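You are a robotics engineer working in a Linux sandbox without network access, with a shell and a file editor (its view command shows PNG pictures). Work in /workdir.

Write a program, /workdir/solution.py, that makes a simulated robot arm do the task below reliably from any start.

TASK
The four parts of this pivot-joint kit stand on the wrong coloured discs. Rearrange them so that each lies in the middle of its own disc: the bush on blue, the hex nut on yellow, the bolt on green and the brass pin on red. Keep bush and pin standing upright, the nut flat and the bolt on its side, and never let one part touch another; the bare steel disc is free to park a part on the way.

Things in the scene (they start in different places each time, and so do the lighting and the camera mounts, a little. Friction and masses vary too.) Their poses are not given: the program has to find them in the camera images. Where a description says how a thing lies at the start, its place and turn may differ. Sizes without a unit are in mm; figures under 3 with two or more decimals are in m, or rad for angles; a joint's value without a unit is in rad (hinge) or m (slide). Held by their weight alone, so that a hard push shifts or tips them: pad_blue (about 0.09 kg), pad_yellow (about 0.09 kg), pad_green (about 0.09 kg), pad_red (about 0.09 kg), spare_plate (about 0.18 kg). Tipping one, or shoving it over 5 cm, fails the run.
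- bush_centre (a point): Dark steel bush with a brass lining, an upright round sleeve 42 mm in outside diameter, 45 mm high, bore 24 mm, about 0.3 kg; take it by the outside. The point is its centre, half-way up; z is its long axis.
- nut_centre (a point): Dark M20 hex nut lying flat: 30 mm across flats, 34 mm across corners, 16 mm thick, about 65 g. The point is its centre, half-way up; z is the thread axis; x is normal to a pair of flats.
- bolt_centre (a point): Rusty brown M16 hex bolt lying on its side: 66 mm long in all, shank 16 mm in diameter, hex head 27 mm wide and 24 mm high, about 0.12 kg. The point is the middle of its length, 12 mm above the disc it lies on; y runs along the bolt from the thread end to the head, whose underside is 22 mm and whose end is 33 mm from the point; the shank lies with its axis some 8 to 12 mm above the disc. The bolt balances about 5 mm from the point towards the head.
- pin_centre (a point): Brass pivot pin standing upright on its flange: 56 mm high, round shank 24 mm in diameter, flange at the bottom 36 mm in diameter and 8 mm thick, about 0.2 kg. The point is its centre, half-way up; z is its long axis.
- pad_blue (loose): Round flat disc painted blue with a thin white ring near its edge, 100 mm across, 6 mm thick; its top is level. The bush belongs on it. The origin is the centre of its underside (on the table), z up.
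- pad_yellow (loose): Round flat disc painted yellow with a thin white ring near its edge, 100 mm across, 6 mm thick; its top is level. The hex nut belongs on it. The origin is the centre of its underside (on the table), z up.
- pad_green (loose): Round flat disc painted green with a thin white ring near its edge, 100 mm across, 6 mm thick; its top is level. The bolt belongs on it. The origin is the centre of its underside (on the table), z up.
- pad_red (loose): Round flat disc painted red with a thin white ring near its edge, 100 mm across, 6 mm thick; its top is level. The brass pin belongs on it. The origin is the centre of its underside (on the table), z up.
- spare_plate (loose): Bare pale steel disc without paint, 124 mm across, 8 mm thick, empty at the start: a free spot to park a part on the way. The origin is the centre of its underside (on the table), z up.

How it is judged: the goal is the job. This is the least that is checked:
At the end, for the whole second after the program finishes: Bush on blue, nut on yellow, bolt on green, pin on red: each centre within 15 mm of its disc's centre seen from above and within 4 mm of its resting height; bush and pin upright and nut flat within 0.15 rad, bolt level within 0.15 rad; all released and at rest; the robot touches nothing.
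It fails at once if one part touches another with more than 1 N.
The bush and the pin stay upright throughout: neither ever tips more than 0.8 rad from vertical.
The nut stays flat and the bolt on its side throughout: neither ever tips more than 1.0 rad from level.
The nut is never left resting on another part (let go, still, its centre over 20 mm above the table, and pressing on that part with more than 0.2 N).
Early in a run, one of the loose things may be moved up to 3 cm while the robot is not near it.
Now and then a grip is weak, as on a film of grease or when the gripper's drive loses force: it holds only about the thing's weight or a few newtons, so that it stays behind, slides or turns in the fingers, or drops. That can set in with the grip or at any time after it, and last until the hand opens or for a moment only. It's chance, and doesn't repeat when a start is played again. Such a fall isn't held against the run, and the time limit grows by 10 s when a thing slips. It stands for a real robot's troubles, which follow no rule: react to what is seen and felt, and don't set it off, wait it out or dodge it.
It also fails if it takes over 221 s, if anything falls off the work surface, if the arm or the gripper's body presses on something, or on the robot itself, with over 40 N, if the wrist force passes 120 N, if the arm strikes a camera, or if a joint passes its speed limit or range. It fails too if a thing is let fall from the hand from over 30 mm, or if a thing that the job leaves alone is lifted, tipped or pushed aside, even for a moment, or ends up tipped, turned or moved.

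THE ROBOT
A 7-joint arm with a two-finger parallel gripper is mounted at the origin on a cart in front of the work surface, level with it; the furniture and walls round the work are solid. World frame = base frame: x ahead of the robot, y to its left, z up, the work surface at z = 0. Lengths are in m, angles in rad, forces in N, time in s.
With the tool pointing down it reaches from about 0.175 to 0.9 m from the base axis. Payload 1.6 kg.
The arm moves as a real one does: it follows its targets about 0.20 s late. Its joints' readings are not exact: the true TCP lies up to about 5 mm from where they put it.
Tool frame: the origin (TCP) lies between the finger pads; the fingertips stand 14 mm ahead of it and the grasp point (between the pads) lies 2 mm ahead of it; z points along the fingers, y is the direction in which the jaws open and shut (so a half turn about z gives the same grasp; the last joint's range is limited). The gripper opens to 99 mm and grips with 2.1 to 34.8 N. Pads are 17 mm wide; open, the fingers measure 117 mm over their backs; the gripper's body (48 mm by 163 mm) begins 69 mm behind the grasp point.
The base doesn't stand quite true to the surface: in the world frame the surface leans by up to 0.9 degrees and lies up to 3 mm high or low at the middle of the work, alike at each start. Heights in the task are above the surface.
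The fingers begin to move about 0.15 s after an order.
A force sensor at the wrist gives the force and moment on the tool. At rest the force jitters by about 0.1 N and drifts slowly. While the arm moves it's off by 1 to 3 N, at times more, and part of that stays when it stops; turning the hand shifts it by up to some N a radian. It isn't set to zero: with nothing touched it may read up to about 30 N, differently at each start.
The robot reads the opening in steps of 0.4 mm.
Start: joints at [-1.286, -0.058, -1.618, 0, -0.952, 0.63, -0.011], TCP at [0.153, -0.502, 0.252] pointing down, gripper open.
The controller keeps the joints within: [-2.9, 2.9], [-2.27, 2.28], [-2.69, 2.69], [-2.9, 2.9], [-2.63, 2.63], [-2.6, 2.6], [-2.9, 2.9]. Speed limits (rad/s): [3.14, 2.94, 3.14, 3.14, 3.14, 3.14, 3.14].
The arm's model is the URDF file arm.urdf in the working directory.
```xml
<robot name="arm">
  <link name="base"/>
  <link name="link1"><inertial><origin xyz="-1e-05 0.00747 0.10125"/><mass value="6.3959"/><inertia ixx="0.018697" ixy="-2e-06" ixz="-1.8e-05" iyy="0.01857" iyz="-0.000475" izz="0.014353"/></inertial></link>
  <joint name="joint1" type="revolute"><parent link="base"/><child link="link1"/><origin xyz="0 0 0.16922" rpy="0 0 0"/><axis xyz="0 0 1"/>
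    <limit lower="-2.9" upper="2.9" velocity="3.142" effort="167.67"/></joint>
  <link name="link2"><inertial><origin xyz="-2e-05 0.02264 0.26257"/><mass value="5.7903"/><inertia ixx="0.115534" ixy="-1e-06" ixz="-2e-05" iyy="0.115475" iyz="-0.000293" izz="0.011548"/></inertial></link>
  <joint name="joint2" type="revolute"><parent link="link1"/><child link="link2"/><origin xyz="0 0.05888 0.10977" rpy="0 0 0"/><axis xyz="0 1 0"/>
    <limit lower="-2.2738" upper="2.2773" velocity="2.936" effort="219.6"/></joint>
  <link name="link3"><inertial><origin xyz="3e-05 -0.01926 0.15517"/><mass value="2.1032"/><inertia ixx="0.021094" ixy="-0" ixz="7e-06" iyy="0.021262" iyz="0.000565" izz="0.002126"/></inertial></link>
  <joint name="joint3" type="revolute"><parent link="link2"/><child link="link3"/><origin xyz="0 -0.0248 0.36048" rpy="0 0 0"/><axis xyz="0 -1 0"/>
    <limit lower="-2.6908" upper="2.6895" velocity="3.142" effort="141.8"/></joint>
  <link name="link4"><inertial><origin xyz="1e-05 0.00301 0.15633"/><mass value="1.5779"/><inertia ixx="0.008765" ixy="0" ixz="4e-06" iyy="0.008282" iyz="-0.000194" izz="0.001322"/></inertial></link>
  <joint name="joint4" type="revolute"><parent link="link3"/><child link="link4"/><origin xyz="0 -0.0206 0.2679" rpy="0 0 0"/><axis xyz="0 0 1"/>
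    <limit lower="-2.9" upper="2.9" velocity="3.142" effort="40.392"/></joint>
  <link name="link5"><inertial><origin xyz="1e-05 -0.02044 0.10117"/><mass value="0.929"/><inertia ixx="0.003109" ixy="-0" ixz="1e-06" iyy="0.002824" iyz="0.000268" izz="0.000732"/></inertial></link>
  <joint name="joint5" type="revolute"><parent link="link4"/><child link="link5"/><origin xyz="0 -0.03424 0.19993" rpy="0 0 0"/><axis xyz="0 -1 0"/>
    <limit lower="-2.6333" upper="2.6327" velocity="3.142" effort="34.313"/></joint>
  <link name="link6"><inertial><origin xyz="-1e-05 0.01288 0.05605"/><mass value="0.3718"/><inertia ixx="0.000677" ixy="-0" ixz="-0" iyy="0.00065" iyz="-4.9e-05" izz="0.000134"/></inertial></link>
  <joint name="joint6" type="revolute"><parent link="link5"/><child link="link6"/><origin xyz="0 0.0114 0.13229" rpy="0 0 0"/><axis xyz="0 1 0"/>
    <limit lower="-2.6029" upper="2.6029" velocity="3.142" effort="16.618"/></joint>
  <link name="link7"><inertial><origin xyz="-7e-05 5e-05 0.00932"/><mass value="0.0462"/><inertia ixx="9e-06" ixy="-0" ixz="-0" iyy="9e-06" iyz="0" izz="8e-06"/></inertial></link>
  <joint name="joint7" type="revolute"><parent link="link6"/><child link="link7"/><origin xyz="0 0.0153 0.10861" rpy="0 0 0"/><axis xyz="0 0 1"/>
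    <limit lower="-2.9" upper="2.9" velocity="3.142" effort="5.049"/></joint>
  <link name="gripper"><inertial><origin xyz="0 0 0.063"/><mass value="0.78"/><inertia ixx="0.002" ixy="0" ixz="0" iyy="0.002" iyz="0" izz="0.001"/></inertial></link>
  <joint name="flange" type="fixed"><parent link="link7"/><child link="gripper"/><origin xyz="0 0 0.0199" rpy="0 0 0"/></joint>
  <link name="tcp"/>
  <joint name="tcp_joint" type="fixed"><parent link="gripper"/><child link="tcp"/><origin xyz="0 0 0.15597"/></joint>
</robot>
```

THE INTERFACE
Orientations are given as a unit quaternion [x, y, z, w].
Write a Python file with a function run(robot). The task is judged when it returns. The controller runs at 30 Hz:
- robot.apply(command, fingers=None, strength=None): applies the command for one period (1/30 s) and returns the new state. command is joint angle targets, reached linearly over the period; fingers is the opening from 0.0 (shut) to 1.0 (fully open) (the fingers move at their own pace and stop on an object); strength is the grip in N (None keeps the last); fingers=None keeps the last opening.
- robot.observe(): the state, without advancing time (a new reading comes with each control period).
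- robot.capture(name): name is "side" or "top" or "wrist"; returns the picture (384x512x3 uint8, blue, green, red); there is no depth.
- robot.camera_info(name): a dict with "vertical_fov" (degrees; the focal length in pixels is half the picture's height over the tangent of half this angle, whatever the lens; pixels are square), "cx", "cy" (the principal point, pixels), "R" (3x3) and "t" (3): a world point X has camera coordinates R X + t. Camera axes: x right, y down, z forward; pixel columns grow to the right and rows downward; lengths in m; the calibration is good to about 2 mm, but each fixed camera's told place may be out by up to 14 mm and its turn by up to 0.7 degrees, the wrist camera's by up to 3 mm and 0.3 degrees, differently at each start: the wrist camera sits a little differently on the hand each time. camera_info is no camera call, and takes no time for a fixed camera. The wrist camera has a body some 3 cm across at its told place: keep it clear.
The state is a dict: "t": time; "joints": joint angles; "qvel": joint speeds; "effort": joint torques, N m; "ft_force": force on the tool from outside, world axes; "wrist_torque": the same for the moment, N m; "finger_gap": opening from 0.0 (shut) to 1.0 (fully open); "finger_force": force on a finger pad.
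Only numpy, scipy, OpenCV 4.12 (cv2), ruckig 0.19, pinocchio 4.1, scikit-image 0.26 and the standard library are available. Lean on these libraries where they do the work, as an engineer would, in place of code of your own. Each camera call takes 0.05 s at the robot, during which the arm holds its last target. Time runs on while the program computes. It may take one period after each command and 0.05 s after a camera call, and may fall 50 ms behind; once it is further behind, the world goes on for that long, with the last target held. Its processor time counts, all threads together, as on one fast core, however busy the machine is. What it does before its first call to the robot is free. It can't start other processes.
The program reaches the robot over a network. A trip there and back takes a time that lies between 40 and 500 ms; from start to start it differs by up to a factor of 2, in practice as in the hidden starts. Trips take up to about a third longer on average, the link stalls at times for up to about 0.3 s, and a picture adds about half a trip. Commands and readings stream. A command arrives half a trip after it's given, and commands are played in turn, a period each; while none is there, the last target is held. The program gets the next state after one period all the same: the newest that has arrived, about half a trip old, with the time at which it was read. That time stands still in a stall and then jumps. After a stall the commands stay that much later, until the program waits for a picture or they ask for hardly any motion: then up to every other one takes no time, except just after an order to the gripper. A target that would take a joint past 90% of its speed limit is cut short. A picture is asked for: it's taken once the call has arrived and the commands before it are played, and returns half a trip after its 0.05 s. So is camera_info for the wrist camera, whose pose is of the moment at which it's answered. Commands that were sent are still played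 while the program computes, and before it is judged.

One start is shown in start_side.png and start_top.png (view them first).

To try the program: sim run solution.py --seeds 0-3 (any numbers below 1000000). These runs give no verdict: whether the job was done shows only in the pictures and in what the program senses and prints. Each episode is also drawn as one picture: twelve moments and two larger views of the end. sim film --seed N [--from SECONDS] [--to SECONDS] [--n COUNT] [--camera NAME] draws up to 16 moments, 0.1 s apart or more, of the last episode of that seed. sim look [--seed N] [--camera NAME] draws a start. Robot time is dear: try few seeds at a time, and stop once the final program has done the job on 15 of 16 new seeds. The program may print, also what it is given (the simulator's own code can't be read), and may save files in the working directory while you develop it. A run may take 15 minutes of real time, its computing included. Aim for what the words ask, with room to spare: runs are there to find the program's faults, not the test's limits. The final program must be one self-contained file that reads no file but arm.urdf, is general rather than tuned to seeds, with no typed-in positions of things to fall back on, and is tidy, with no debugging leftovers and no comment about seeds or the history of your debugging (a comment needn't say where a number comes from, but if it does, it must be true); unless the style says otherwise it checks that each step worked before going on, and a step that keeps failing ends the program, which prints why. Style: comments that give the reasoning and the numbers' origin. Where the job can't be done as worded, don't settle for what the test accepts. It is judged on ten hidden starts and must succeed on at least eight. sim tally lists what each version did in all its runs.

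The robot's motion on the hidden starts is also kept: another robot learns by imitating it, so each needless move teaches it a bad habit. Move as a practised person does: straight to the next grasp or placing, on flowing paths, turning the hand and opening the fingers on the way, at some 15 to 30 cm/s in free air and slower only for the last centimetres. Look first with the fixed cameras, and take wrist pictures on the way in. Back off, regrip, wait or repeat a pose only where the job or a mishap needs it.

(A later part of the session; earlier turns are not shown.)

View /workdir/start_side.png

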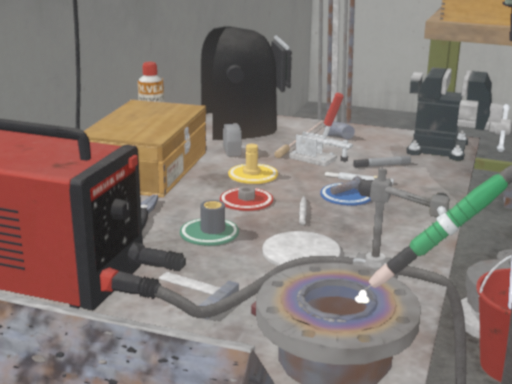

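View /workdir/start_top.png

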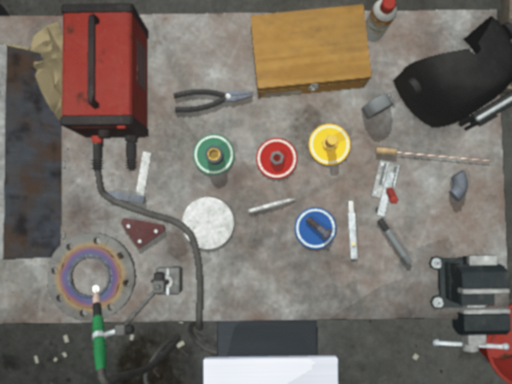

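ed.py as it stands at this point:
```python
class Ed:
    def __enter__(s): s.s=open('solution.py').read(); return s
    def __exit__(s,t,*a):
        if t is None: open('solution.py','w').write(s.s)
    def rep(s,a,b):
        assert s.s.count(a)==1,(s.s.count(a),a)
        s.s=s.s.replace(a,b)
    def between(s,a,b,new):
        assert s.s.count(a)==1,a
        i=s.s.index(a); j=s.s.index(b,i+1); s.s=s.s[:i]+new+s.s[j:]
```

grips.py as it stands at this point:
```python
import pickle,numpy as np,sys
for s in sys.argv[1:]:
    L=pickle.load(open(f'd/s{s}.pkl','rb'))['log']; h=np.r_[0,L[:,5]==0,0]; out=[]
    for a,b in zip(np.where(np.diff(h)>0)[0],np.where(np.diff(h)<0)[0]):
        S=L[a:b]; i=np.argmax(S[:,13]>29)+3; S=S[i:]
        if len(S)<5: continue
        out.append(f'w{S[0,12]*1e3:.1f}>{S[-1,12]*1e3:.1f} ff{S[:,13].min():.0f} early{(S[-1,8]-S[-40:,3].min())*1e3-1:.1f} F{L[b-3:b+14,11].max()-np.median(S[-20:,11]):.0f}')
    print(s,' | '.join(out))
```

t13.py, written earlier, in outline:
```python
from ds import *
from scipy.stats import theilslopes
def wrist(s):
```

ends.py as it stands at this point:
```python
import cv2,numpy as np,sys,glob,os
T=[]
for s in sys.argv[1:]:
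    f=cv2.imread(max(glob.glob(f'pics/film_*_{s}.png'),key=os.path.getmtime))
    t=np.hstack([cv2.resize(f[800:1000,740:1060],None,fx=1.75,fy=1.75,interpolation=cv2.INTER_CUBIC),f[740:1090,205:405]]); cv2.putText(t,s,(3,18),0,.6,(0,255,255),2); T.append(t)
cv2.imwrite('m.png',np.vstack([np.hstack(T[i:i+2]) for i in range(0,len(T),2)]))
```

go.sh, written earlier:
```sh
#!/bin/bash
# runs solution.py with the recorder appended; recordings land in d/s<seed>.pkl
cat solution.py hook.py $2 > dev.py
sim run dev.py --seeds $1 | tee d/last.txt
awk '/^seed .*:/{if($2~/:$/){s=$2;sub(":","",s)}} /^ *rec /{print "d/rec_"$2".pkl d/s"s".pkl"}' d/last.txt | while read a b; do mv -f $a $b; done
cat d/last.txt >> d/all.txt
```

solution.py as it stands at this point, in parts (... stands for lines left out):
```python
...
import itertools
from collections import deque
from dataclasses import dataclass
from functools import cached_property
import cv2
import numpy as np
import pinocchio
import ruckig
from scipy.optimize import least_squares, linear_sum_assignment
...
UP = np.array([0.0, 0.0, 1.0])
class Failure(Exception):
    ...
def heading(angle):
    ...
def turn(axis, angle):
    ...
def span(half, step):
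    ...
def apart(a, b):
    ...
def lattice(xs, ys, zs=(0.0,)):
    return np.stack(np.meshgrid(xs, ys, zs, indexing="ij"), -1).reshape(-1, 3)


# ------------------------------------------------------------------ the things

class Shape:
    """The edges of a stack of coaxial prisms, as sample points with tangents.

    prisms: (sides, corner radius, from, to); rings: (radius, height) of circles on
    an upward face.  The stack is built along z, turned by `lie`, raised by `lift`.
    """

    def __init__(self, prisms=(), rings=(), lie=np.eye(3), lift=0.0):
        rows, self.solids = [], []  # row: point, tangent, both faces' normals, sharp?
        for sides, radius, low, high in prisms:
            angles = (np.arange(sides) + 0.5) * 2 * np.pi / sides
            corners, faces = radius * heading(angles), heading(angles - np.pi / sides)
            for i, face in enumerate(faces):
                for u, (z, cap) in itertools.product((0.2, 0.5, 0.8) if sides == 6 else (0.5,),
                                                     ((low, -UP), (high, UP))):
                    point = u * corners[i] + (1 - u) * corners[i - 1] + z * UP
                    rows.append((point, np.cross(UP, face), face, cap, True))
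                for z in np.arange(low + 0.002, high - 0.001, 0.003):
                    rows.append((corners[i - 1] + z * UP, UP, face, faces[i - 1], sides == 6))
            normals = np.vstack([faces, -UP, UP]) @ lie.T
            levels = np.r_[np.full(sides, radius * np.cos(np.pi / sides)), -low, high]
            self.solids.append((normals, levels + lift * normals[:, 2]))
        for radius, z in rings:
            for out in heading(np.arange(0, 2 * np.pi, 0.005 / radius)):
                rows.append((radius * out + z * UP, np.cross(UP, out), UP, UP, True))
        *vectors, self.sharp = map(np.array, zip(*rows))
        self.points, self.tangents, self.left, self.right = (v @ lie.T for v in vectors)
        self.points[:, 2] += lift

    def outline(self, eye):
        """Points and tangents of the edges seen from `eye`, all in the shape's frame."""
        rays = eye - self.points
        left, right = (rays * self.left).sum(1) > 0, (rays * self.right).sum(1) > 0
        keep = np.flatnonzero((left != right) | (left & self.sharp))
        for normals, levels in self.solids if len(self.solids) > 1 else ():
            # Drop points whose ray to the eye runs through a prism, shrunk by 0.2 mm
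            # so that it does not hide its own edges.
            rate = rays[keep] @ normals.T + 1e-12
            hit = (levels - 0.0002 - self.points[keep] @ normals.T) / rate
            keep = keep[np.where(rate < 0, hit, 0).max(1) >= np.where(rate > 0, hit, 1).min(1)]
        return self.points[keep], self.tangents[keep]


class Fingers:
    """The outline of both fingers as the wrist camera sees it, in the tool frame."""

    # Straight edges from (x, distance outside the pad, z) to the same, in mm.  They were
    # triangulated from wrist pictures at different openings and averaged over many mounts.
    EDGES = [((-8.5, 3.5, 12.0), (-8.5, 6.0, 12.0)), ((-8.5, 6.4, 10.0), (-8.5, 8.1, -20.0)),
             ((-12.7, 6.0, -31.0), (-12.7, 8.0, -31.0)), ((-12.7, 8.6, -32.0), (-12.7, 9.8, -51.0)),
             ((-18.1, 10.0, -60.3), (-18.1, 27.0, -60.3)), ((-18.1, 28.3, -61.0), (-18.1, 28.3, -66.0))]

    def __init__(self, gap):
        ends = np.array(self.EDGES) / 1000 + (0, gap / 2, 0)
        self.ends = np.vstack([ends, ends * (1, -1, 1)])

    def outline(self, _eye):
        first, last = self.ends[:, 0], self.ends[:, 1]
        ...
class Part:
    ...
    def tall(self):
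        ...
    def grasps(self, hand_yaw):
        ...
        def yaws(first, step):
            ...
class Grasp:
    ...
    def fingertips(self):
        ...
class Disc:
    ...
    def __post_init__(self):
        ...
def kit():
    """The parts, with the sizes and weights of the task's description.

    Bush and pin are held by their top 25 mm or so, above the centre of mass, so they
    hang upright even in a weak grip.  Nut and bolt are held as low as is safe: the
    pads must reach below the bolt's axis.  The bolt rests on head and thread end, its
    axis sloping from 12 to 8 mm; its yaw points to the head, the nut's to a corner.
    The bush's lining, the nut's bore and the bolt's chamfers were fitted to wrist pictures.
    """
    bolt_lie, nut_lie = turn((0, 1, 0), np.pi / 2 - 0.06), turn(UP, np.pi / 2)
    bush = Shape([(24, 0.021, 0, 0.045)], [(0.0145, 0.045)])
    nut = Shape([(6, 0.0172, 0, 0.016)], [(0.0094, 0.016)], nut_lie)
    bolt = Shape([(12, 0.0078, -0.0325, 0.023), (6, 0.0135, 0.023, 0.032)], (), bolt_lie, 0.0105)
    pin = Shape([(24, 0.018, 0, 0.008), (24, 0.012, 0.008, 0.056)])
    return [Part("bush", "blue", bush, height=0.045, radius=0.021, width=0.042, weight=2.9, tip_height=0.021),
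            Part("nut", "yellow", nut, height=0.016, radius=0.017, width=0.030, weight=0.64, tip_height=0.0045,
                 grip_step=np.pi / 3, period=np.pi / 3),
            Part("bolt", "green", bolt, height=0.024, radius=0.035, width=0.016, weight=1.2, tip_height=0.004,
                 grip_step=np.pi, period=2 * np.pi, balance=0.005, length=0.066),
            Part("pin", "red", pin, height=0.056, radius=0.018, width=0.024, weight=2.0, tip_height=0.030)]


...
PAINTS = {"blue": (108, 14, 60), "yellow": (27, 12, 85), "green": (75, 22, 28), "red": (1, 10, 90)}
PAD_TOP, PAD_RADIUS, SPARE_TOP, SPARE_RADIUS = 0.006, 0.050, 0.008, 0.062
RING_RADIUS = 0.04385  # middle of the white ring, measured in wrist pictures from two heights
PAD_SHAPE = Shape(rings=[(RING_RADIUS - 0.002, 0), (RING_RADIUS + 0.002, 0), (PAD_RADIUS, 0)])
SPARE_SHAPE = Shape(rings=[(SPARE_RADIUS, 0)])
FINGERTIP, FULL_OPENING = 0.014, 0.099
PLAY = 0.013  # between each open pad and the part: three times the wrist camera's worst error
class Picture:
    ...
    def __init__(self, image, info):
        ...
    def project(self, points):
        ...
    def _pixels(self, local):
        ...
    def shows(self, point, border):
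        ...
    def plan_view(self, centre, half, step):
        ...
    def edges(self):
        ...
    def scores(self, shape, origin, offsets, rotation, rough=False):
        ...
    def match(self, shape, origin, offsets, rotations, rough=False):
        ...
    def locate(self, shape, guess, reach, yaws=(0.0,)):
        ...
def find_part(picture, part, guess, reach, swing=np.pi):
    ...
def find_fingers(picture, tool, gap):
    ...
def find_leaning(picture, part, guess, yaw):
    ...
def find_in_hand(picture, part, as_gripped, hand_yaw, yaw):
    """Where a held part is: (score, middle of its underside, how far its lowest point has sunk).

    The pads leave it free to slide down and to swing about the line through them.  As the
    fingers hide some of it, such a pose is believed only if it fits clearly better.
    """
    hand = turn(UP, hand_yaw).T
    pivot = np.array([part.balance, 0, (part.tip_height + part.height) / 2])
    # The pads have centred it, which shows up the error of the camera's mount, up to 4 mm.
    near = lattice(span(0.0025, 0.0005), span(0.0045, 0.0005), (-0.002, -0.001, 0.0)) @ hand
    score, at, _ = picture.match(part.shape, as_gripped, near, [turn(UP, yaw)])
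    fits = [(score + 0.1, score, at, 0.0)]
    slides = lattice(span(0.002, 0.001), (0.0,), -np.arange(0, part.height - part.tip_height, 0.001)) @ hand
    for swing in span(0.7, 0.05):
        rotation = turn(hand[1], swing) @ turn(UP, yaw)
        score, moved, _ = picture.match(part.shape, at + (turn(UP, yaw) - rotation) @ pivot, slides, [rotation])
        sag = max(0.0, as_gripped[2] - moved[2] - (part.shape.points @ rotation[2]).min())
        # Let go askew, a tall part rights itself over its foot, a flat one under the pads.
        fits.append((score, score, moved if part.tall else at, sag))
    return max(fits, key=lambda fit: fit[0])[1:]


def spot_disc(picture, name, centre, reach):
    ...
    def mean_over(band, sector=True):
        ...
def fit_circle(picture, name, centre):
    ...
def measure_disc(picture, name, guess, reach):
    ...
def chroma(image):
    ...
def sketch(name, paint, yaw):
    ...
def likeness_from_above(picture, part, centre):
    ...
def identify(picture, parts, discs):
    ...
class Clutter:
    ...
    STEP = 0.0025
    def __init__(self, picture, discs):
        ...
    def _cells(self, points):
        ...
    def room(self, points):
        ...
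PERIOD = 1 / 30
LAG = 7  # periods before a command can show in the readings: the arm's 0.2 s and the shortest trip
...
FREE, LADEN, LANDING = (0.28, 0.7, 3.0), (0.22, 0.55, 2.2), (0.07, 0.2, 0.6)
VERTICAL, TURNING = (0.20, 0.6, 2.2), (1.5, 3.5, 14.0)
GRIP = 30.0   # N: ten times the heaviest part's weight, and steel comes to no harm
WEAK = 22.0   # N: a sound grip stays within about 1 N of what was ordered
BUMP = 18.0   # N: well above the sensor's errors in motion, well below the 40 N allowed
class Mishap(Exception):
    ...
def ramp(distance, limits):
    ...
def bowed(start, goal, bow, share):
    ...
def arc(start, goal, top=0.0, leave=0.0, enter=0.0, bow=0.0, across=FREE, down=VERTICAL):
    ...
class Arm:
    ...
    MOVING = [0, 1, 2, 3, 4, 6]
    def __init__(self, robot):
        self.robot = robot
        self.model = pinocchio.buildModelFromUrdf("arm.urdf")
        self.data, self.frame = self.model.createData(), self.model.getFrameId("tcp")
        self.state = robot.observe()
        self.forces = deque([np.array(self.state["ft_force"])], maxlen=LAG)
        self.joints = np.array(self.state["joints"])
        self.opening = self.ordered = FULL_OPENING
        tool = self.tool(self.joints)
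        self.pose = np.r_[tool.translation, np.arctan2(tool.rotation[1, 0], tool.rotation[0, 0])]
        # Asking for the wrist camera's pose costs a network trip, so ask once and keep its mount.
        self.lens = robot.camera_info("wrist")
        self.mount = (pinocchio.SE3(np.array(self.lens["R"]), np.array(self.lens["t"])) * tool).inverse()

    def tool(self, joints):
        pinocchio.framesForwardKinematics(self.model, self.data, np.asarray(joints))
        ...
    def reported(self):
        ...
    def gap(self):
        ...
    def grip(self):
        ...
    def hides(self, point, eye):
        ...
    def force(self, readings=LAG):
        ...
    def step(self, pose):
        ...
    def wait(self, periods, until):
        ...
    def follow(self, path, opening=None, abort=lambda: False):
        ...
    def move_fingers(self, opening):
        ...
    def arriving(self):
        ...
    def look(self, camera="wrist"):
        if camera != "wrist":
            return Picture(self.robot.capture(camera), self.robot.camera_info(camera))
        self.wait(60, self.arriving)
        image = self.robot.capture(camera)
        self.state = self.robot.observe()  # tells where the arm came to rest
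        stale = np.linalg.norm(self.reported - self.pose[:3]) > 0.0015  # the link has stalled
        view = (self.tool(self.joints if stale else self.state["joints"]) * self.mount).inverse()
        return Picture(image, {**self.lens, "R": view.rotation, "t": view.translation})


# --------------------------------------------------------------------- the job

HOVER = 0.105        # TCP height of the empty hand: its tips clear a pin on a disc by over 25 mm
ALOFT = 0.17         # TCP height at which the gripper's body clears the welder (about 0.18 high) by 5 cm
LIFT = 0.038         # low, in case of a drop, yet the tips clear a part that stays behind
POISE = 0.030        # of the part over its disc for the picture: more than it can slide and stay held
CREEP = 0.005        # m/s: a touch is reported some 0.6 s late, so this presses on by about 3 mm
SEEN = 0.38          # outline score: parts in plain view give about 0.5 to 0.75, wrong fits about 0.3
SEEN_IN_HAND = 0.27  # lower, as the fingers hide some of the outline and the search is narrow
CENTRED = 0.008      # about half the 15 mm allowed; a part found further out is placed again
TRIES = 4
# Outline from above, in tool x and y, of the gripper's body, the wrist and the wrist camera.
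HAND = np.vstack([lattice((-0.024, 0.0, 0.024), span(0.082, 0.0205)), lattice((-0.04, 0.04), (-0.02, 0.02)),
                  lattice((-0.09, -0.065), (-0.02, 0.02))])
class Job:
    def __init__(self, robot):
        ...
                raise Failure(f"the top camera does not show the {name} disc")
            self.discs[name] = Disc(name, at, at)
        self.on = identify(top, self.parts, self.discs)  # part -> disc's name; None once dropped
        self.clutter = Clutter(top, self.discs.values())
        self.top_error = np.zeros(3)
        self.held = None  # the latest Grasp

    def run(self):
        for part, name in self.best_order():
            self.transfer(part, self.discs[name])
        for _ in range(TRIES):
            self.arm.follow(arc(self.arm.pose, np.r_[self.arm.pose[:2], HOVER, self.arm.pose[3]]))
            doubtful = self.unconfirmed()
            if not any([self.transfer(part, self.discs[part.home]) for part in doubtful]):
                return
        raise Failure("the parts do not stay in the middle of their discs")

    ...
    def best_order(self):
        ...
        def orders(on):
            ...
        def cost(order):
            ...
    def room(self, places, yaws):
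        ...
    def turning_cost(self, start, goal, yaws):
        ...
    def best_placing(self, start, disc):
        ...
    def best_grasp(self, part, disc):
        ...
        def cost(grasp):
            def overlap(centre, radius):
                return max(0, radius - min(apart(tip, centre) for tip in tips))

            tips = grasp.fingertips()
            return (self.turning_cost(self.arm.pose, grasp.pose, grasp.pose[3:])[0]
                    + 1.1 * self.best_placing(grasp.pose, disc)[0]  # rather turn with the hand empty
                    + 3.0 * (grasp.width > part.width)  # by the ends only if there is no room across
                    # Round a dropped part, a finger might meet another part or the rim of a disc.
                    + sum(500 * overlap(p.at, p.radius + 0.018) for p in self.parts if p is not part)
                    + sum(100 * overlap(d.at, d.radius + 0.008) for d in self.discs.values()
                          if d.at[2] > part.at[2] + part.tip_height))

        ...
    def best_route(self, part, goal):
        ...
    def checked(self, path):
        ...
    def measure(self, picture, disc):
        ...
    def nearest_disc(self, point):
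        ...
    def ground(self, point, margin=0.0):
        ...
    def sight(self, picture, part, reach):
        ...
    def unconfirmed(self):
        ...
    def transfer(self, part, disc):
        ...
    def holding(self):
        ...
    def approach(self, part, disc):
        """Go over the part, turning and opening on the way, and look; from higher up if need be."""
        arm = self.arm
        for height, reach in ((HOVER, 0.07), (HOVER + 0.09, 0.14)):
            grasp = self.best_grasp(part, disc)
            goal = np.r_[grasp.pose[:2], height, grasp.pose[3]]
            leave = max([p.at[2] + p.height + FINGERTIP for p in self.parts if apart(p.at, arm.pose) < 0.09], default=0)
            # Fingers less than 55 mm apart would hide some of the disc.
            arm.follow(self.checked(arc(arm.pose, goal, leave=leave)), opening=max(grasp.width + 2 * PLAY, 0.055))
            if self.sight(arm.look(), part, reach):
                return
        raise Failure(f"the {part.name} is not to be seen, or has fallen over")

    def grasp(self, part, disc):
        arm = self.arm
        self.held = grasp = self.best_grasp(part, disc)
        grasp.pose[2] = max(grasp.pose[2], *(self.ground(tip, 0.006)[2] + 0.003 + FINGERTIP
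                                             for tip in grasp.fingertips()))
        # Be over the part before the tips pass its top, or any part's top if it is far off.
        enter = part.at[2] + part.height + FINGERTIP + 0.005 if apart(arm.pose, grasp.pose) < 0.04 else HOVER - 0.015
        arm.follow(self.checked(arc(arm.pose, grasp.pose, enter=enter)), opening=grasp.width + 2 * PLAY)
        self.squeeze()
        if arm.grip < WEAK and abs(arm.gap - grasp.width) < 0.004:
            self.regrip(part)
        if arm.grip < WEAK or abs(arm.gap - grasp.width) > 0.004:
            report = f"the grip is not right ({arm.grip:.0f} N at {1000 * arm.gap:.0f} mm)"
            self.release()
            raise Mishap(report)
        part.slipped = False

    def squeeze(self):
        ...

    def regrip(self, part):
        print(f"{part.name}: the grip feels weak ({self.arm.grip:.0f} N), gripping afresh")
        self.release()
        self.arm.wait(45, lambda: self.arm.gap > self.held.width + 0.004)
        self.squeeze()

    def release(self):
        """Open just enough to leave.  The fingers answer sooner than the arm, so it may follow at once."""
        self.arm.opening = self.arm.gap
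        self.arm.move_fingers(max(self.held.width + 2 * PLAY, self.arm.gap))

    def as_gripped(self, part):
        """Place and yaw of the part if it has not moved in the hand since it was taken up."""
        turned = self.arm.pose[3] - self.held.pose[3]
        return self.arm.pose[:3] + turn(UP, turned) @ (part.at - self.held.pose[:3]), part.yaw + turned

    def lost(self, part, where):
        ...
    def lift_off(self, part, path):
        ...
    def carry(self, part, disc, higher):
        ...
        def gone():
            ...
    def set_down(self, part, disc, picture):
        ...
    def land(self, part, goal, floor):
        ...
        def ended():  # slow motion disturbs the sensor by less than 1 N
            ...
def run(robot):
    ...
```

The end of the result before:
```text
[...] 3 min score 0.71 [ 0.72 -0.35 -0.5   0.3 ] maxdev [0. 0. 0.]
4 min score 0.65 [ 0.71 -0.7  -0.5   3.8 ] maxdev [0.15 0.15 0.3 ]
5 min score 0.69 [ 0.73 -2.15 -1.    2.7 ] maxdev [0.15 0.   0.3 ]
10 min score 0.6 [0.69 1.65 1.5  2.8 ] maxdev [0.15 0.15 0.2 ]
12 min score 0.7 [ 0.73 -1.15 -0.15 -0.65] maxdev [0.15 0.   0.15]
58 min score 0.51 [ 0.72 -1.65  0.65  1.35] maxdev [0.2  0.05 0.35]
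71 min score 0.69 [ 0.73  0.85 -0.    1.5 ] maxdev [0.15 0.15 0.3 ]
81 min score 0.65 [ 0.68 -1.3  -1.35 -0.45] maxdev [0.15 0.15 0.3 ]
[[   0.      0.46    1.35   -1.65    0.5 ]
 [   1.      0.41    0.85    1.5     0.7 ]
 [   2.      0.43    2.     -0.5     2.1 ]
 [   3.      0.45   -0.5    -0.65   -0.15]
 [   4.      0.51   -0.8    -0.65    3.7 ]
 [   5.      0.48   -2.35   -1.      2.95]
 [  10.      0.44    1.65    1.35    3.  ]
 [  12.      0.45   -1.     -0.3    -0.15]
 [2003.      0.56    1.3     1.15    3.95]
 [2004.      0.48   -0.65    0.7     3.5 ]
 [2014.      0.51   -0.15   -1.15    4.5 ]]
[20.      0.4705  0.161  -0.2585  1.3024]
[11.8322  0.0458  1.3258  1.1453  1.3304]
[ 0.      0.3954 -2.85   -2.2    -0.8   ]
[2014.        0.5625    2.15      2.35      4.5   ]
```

```bash
cd /workdir; python - <<'E'
from ed import Ed
with Ed() as e:
    e.between('    # Straight edges from','    def __init__(self, gap)','''    # Ends of straight edges as (x, distance outside the pad, z), in mm.  They were triangulated
    # from wrist pictures at different openings; z is averaged over some 40 camera mounts.
    EDGES = [((-8.5, 3.5, 13.3), (-8.5, 6.0, 13.3)), ((-8.5, 6.4, 11.3), (-8.5, 8.1, -18.7)),
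             ((-12.7, 6.0, -29.7), (-12.7, 8.0, -29.7)), ((-12.7, 8.6, -30.7), (-12.7, 9.8, -49.7)),
             ((-18.1, 10.0, -59.0), (-18.1, 27.0, -59.0)), ((-18.1, 28.3, -59.7), (-18.1, 28.3, -64.7))]

''')
    e.between('        view = (self.tool(self.joints if stale','\n\n# ----','''        tool = self.tool(self.joints if stale else self.state["joints"])

        def picture():
            view = (tool * self.mount).inverse()
            return Picture(image, {**self.lens, "R": view.rotation, "t": view.translation})

        # The told mount may be 3 mm out, enough to put a fingertip on a disc and drag it.
        # The fingers are in every picture, and where they appear gives that error.
        if not self.calibrated:
            score, offset = find_fingers(picture(), tool, self.gap)
            if score > 0.4:  # against the bench they score about 0.7
                self.mount.translation = self.mount.translation - offset
                self.calibrated = True
        return picture()
''')
    e.rep('''* tool).inverse()

    def tool''','''* tool).inverse()
        self.calibrated = False

    def tool''')
    e.rep("tip_height=0.0045","tip_height=0.0055"); e.rep("tip_height=0.004,","tip_height=0.005,")
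    e.between('    def release(self)','    def as_gripped','''    def release(self, play=PLAY):
        """Open by `play` on each side.  The fingers answer sooner than the arm, so it may leave at once."""
        self.arm.opening = self.arm.gap
        self.arm.move_fingers(max(self.held.width + 2 * play, self.arm.gap))

''')
    e.rep('''        self.release()
        self.on[part], part.at, part.yaw''','''        self.release(PLAY / 2)  # the part is centred, so this is room enough; the rest opens on the way
        self.on[part], part.at, part.yaw''')
    e.rep('''            # Fingers less than 55 mm apart would hide some of the disc.
''','')
    e.rep("grasp.width + 2 * PLAY, 0.055))","grasp.width + 2 * PLAY, PEEK))")
    e.rep("CREEP = 0.005 ","PEEK = 0.055         # least opening for a picture from there: closer fingers hide some of the disc\nCREEP = 0.005 ".replace("from there","with the hand empty").replace("closer fingers hide some of the disc","less hides some of the disc"))
    e.rep('''            self.arm.follow(arc(self.arm.pose, np.r_[self.arm.pose[:2], HOVER, self.arm.pose[3]]))
''','''            arm.follow(arc(arm.pose, np.r_[arm.pose[:2], HOVER, arm.pose[3]]), opening=max(arm.opening, PEEK))
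''')
    e.rep('''    def run(self):
''','''    def run(self):
        arm = self.arm
''')
    e.rep("    # The pads have centred it, which shows up the error of the camera's mount, up to 4 mm.\n","    # The pads have centred it, so it lies off by whatever error the grasp was aimed with.\n")
E
./go.sh 2003,2004,2014 | grep -v " set on \|drawn"; sim tally | tail -1; python grips.py 2003 2004 2014
```

```text
seed 2003: ran (66.05 s, 0.82 s of it while the program computed)
  peaks (forces smoothed over 0.04 s; joint_speed as a share of its limit): {'wrist_N': 14.13, 'joint_speed': 0.35}
  printed:
    rec 3577cf
    bush: the grip feels weak (9 N), gripping afresh
    bush is seen 1 mm from the middle of blue
    nut is seen 2 mm from the middle of yellow
    bolt is seen 0 mm from the middle of green
    pin is seen 1 mm from the middle of red
    Done: each part is in the middle of its own disc.
seed 2004: ran (64.73 s, 0.9 s of it while the program computed)
  peaks (forces smoothed over 0.04 s; joint_speed as a share of its limit): {'wrist_N': 12.64, 'joint_speed': 0.28}
  printed:
    rec 875f65
    bush is seen 2 mm from the middle of blue
    nut is seen 2 mm from the middle of yellow
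    bolt is seen 1 mm from the middle of green
    pin is seen 2 mm from the middle of red
    Done: each part is in the middle of its own disc.
seed 2014: ran (49.18 s, 0.96 s of it while the program computed)
  peaks (forces smoothed over 0.04 s; joint_speed as a share of its limit): {'wrist_N': 7.62, 'joint_speed': 0.53}
  printed:
    rec b773a2
    bush is seen 0 mm from the middle of blue
    nut is seen 1 mm from the middle of yellow
    bolt is seen 1 mm from the middle of green
    pin is hidden by the arm, but was aimed at the middle of red and felt to land
    Done: each part is in the middle of its own disc.
3 run
The program as it stands hasn't run.
2003 w14.9>14.9 ff30 early0.3 F7 | w29.0>29.0 ff30 early0.6 F16 | w14.9>14.9 ff30 early1.6 F15 | w41.6>41.6 ff9 early-0.7 F0 | w41.6>41.6 ff30 early2.0 F12 | w23.6>23.6 ff30 early0.4 F9 | w41.6>41.6 ff30 early0.9 F9
2004 w23.6>23.6 ff30 early1.2 F13 | w41.6>41.6 ff30 early1.3 F14 | w23.6>23.6 ff30 early1.4 F11 | w29.4>29.4 ff30 early-0.4 F6 | w14.9>14.9 ff30 early1.8 F12 | w29.4>29.4 ff30 early1.6 F13
2014 w29.4>29.4 ff30 early0.8 F8 | w23.6>23.6 ff30 early0.2 F11 | w41.6>41.6 ff30 early0.4 F12 | w14.9>14.9 ff30 early-0.0 F4 | w29.4>29.4 ff30 early0.2 F7
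```

```bash
cd /workdir; sim tally | tail -2; python - <<'E'
from t13 import *
# how far the hand sinks after letting go, which eats into the fingertips' clearance
for s in (2003,2004,2014):
    L=pickle.load(open(f'd/s{s}.pkl','rb'))['log']; h=np.r_[0,L[:,5]==0,0]
    print(s,[round((L[b-1,8]-L[b:b+35,8].min())*1e3,1).item() for b in np.where(np.diff(h)<0)[0]], 'peak speed',np.linalg.norm(np.diff(L[:,1:4],axis=0),axis=1).max().round(4)*30)
E
```

```text
version 14, dev.py: 3 runs, on seeds 2003-2004,2014; peak wrist force 14 N, highest fall 0 mm, largest shift of a thing to be left alone 0 mm
The program as it stands hasn't run.
2003 [0.4, 0.2, 0.5, 0.5, 0.5, 0.3, 0.3] peak speed 0.33899999999999997
2004 [0.5, 0.5, 0.3, 0.4, 0.7, 0.4] peak speed 0.342
2014 [0.5, 0.1, 0.2, 0.3, 0.4] peak speed 0.342
```

```bash
cd /workdir; md5sum solution.py; sim run solution.py --seeds 3000-3005 | tee d/final2.txt | grep -v " set on \|drawn\|printed"; python ends.py $(seq 3000 3005); sim tally | tail -1
```

View /workdir/m.png

```text
0ae6459ef0c8da0e000634a96b0d813a  solution.py
seed 3000: ran (64.28 s, 0.93 s of it while the program computed)
  peaks (forces smoothed over 0.04 s; joint_speed as a share of its limit): {'wrist_N': 16.65, 'joint_speed': 0.29}
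    bush is seen 1 mm from the middle of blue
    nut is seen 0 mm from the middle of yellow
    bolt is seen 1 mm from the middle of green
    pin is seen 4 mm from the middle of red
    Done: each part is in the middle of its own disc.
seed 3001: ran (49.99 s, 0.95 s of it while the program computed)
  peaks (forces smoothed over 0.04 s; joint_speed as a share of its limit): {'wrist_N': 12.8, 'joint_speed': 0.32}
    bush is seen 1 mm from the middle of blue
    nut is seen 0 mm from the middle of yellow
    bolt is seen 1 mm from the middle of green
    pin is seen 2 mm from the middle of red
    Done: each part is in the middle of its own disc.
seed 3002: ran (57.73 s, 0.9 s of it while the program computed)
  peaks (forces smoothed over 0.04 s; joint_speed as a share of its limit): {'wrist_N': 8.4, 'joint_speed': 0.23}
    bush is seen 1 mm from the middle of blue
    nut is seen 2 mm from the middle of yellow
    bolt is seen 0 mm from the middle of green
    pin is seen 1 mm from the middle of red
    Done: each part is in the middle of its own disc.
seed 3003: ran (64.45 s, 0.77 s of it while the program computed)
  peaks (forces smoothed over 0.04 s; joint_speed as a share of its limit): {'wrist_N': 9.84, 'joint_speed': 0.53}
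    nut: the grip feels weak (4 N), gripping afresh
    bush is seen 2 mm from the middle of blue
    nut is seen 0 mm from the middle of yellow
    bolt is seen 0 mm from the middle of green
    pin is seen 1 mm from the middle of red
    Done: each part is in the middle of its own disc.
seed 3004: ran (61.27 s, 0.88 s of it while the program computed)
  peaks (forces smoothed over 0.04 s; joint_speed as a share of its limit): {'wrist_N': 8.53, 'joint_speed': 0.31}
    nut: the grip feels weak (6 N), gripping afresh
    bush is seen 1 mm from the middle of blue
    nut is seen 1 mm from the middle of yellow
    bolt is seen 2 mm from the middle of green
    pin is seen 2 mm from the middle of red
    Done: each part is in the middle of its own disc.
seed 3005: ran (49.07 s, 1.0 s of it while the program computed)
  peaks (forces smoothed over 0.04 s; joint_speed as a share of its limit): {'wrist_N': 8.25, 'joint_speed': 0.25}
    bush is seen 1 mm from the middle of blue
    nut is seen 2 mm from the middle of yellow
    bolt is seen 1 mm from the middle of green
    pin is seen 1 mm from the middle of red
    Done: each part is in the middle of its own disc.
6 run
version 15, solution.py as it stands: 6 runs, on seeds 3000-3005; peak wrist force 17 N, highest fall 0 mm, largest shift of a thing to be left alone 0 mm
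```

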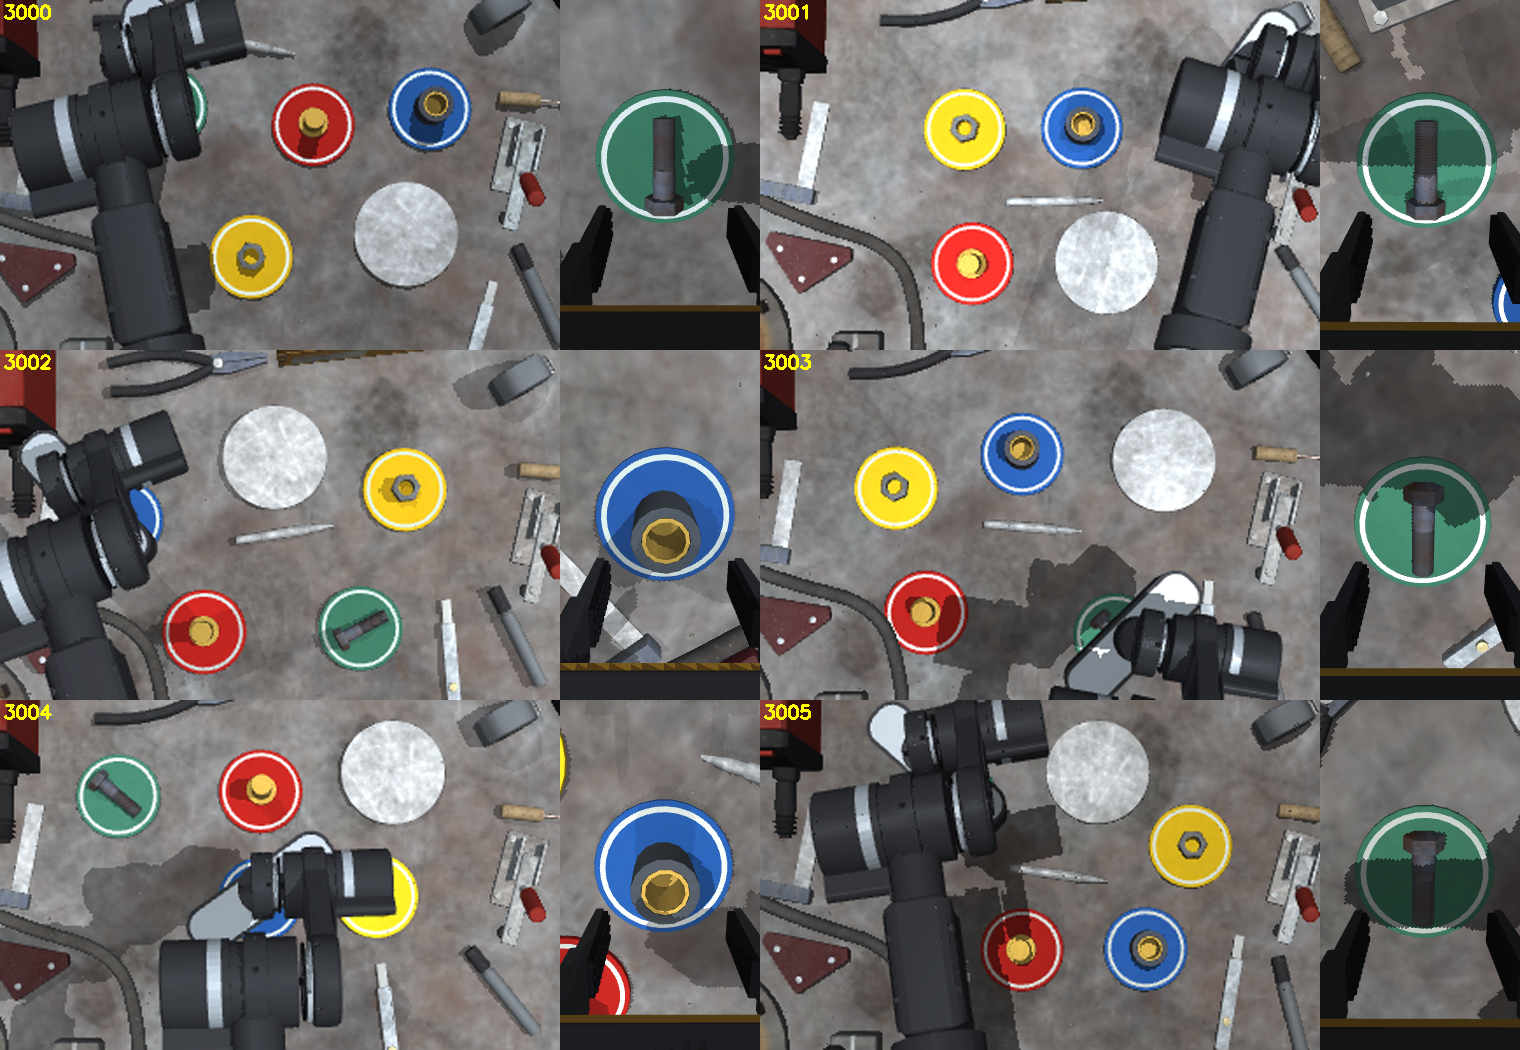

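```bash
cd /workdir; sim run solution.py --seeds 3006-3011 | tee -a d/final2.txt | grep -v " set on \|drawn\|printed"; python ends.py $(seq 3006 3011); sim tally | tail -1
```

View /workdir/m.png

```text
seed 3006: ran (64.63 s, 0.79 s of it while the program computed)
  peaks (forces smoothed over 0.04 s; joint_speed as a share of its limit): {'wrist_N': 7.89, 'joint_speed': 0.29}
    bush is seen 1 mm from the middle of blue
    nut is seen 2 mm from the middle of yellow
    bolt is seen 1 mm from the middle of green
    pin is seen 1 mm from the middle of red
    Done: each part is in the middle of its own disc.
seed 3007: ran (64.07 s, 0.64 s of it while the program computed)
  peaks (forces smoothed over 0.04 s; joint_speed as a share of its limit): {'wrist_N': 11.78, 'joint_speed': 0.47}
    bush is seen 2 mm from the middle of blue
    nut is seen 2 mm from the middle of yellow
    bolt is seen 0 mm from the middle of green
    pin is seen 1 mm from the middle of red
    Done: each part is in the middle of its own disc.
seed 3008: ran (51.73 s, 1.32 s of it while the program computed)
  peaks (forces smoothed over 0.04 s; joint_speed as a share of its limit): {'wrist_N': 15.91, 'joint_speed': 0.23}
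    nut: the grip feels weak (2 N), gripping afresh
    bush is seen 0 mm from the middle of blue
    nut is seen 4 mm from the middle of yellow
    bolt is hidden by the arm, but was aimed at the middle of green and felt to land
    pin is seen 1 mm from the middle of red
    Done: each part is in the middle of its own disc.
seed 3009: ran (69.17 s, 0.78 s of it while the program computed)
  peaks (forces smoothed over 0.04 s; joint_speed as a share of its limit): {'wrist_N': 8.65, 'joint_speed': 0.41}
    nut: it may have slid in the fingers, allowing 4 mm
    bush is seen 2 mm from the middle of blue
    nut is seen 1 mm from the middle of yellow
    bolt is seen 2 mm from the middle of green
    pin is hidden by the arm, but was aimed at the middle of red and felt to land
    Done: each part is in the middle of its own disc.
seed 3010: ran (61.08 s, 0.92 s of it while the program computed)
  peaks (forces smoothed over 0.04 s; joint_speed as a share of its limit): {'wrist_N': 12.54, 'joint_speed': 0.31}
    bush is seen 1 mm from the middle of blue
    nut is seen 1 mm from the middle of yellow
    bolt is seen 0 mm from the middle of green
    pin is seen 1 mm from the middle of red
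    Done: each part is in the middle of its own disc.
seed 3011: ran (54.65 s, 0.82 s of it while the program computed)
  peaks (forces smoothed over 0.04 s; joint_speed as a share of its limit): {'wrist_N': 14.68, 'joint_speed': 0.24}
    bush is seen 2 mm from the middle of blue
    nut is seen 1 mm from the middle of yellow
    bolt is seen 0 mm from the middle of green
    pin is seen 1 mm from the middle of red
    Done: each part is in the middle of its own disc.
6 run
version 15, solution.py as it stands: 12 runs, on seeds 3000-3011; peak wrist force 17 N, highest fall 0 mm, largest shift of a thing to be left alone 0 mm
```

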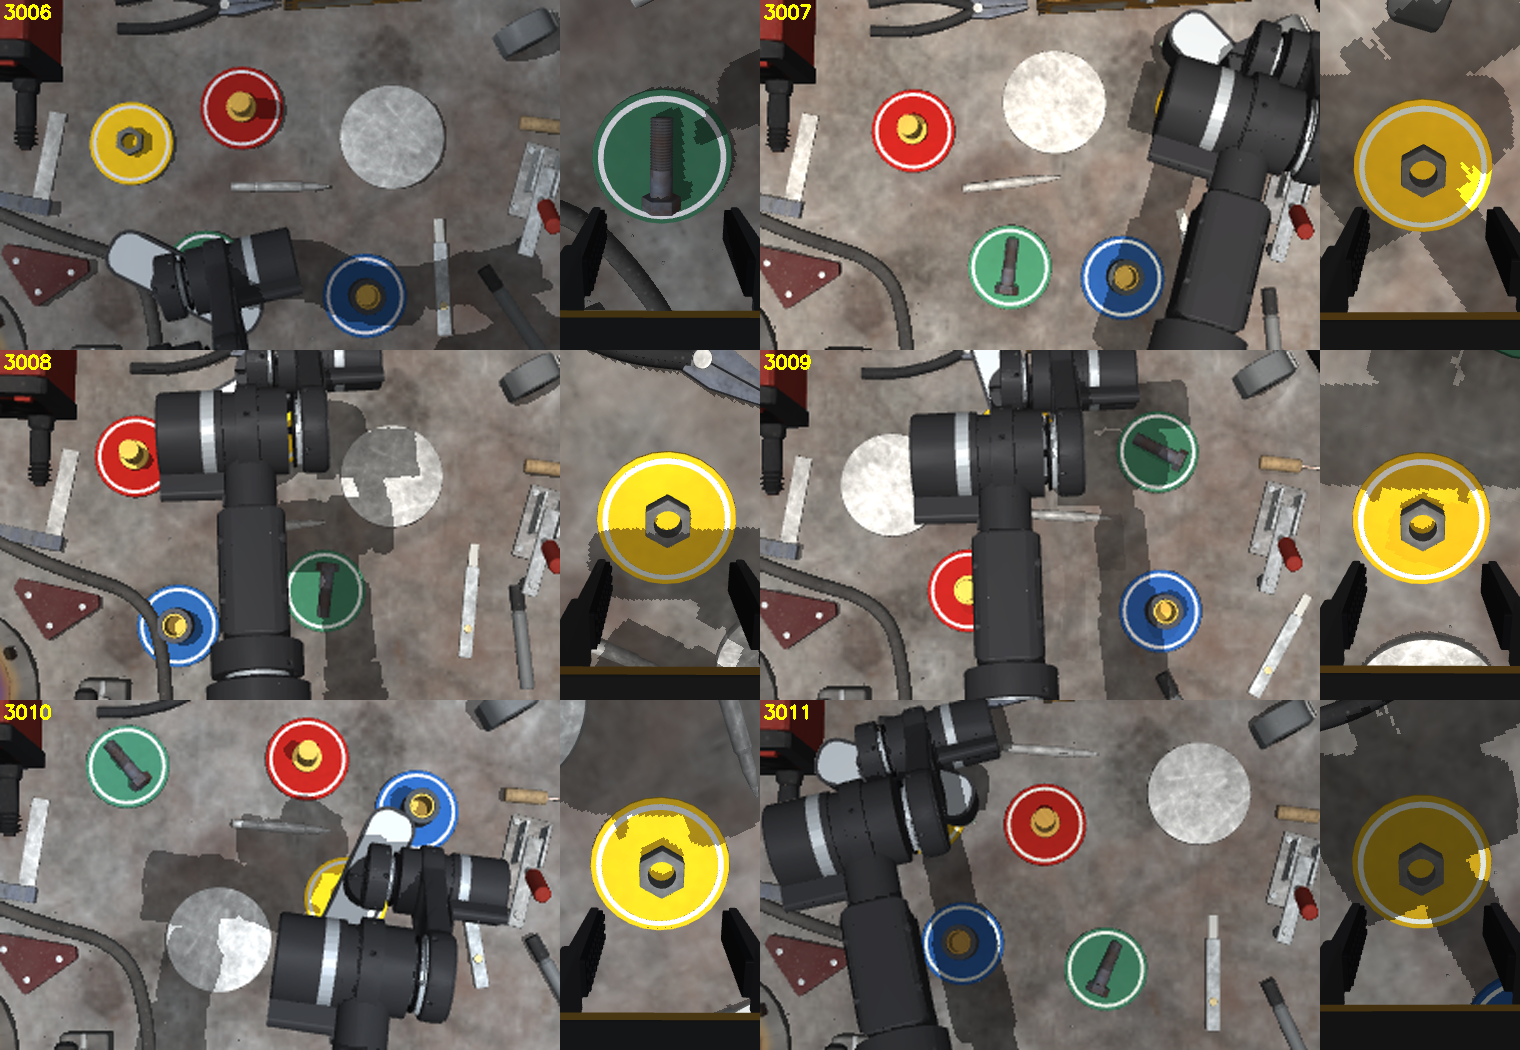

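```bash
cd /workdir; sim run solution.py --seeds 3012-3015 | tee -a d/final2.txt | grep -v " set on \|drawn\|printed"; python ends.py $(seq 3012 3015); sim tally | tail -1; md5sum solution.py; grep -n -i "dbg\|seed\|open(\|imwrite\|pickle" solution.py; for k in "feels weak" "may have slid" "slipped from" "hidden by" "is seen" "Done"; do echo "$k: $(grep -c "$k" d/final2.txt)"; done; grep -o "seen [0-9]* mm" d/final2.txt | sort | uniq -c
```

View /workdir/m.png

```text
seed 3012: ran (62.67 s, 0.75 s of it while the program computed)
  peaks (forces smoothed over 0.04 s; joint_speed as a share of its limit): {'wrist_N': 14.62, 'joint_speed': 0.43}
    bush: it may have slid in the fingers, allowing 5 mm
    nut: it may have slid in the fingers, allowing 4 mm
    bush is seen 2 mm from the middle of blue
    nut is seen 2 mm from the middle of yellow
    bolt is seen 2 mm from the middle of green
    pin is seen 2 mm from the middle of red
    Done: each part is in the middle of its own disc.
seed 3013: ran (51.79 s, 0.78 s of it while the program computed)
  peaks (forces smoothed over 0.04 s; joint_speed as a share of its limit): {'wrist_N': 6.71, 'joint_speed': 0.3}
    bush is seen 2 mm from the middle of blue
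    nut is seen 2 mm from the middle of yellow
    bolt is seen 0 mm from the middle of green
    pin is seen 1 mm from the middle of red
    Done: each part is in the middle of its own disc.
seed 3014: ran (66.26 s, 0.92 s of it while the program computed)
  peaks (forces smoothed over 0.04 s; joint_speed as a share of its limit): {'wrist_N': 12.72, 'joint_speed': 0.29}
    bush is seen 2 mm from the middle of blue
    nut is seen 0 mm from the middle of yellow
    bolt is seen 0 mm from the middle of green
    pin is seen 1 mm from the middle of red
    Done: each part is in the middle of its own disc.
seed 3015: ran (58.63 s, 0.7 s of it while the program computed)
  peaks (forces smoothed over 0.04 s; joint_speed as a share of its limit): {'wrist_N': 11.02, 'joint_speed': 0.25}
    bush is seen 2 mm from the middle of blue
    nut is seen 2 mm from the middle of yellow
    bolt is hidden by the arm, but was aimed at the middle of green and felt to land
    pin is hidden by the arm, but was aimed at the middle of red and felt to land
    Done: each part is in the middle of its own disc.
4 run
version 15, solution.py as it stands: 16 runs, on seeds 3000-3015; peak wrist force 17 N, highest fall 0 mm, largest shift of a thing to be left alone 0 mm
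0ae6459ef0c8da0e000634a96b0d813a  solution.py
feels weak: 3
may have slid: 3
slipped from: 0
hidden by: 4
is seen: 60
Done: 16
     12 seen 0 mm
     25 seen 1 mm
     21 seen 2 mm
      2 seen 4 mm
```

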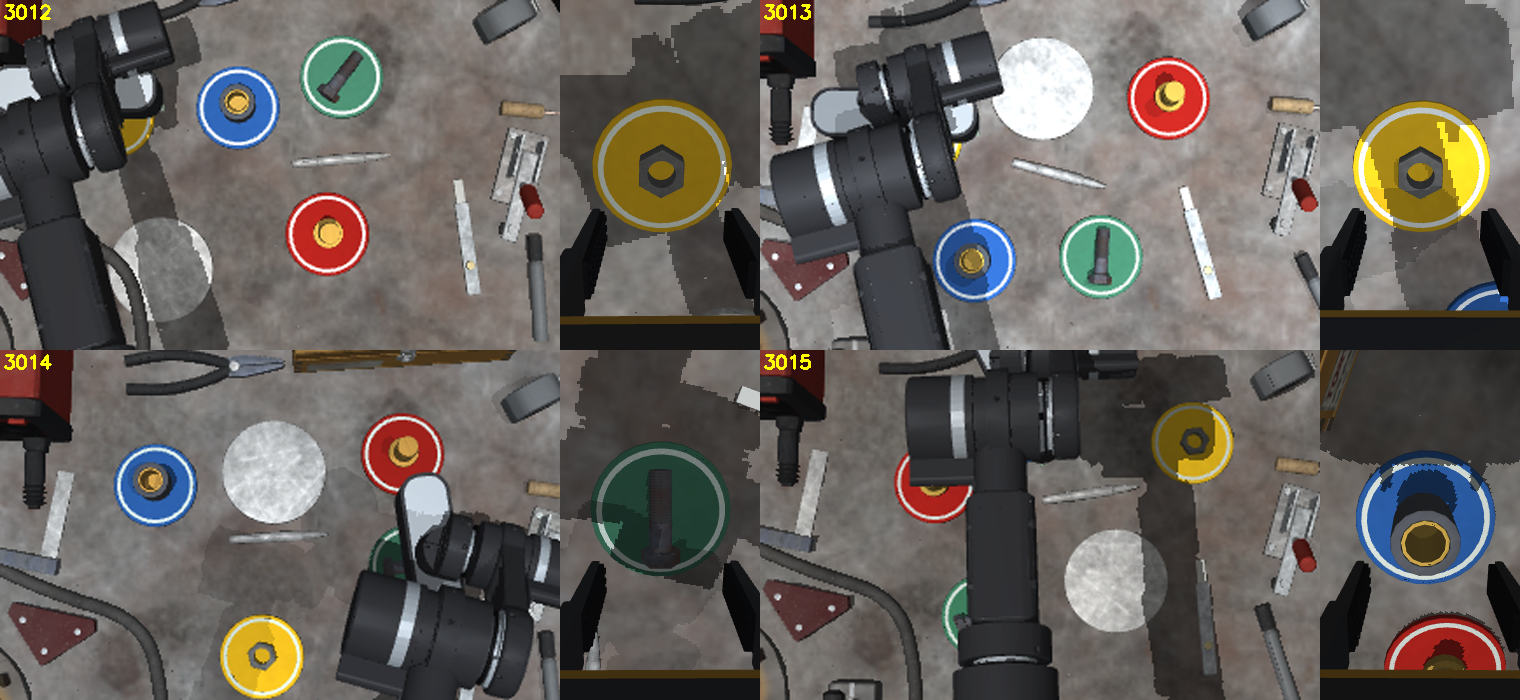

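```bash
cd /workdir; cp $(sim film --seed 3015 --from 57.5 --to 58.6 --n 2 --camera side | awk '{print $2}') m.png; mkdir -p dev_files; mv t[0-9]*.py p1.py p2.py probe.py collect.py hook.py inject.py dev.py ed.py ds.py show.py tr.py grips.py ends.py go.sh m2.png d dev_files/; rm -rf __pycache__; ls
```

View /workdir/m.png

```text
arm.urdf
dev_files
m.png
pics
solution.py
start_side.png
start_top.png
```

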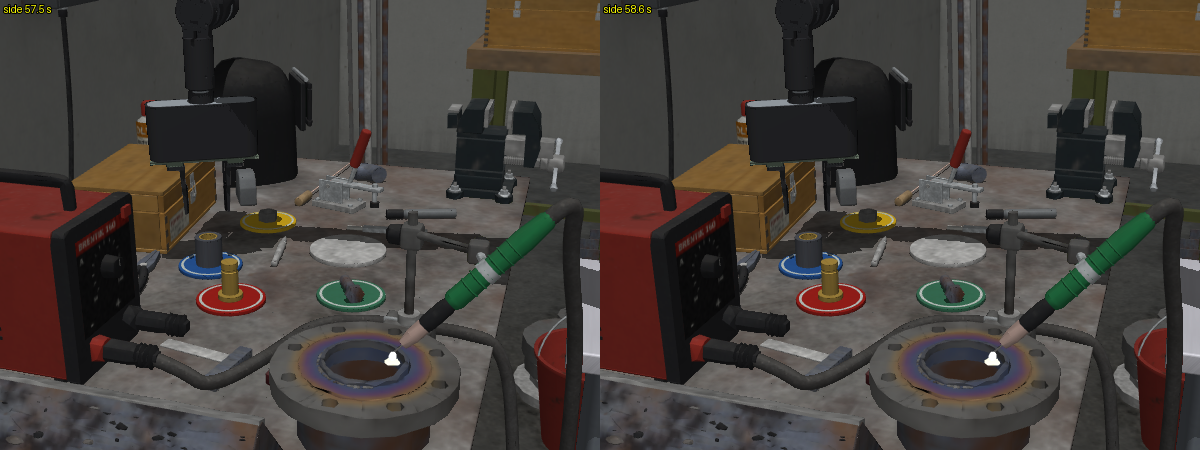

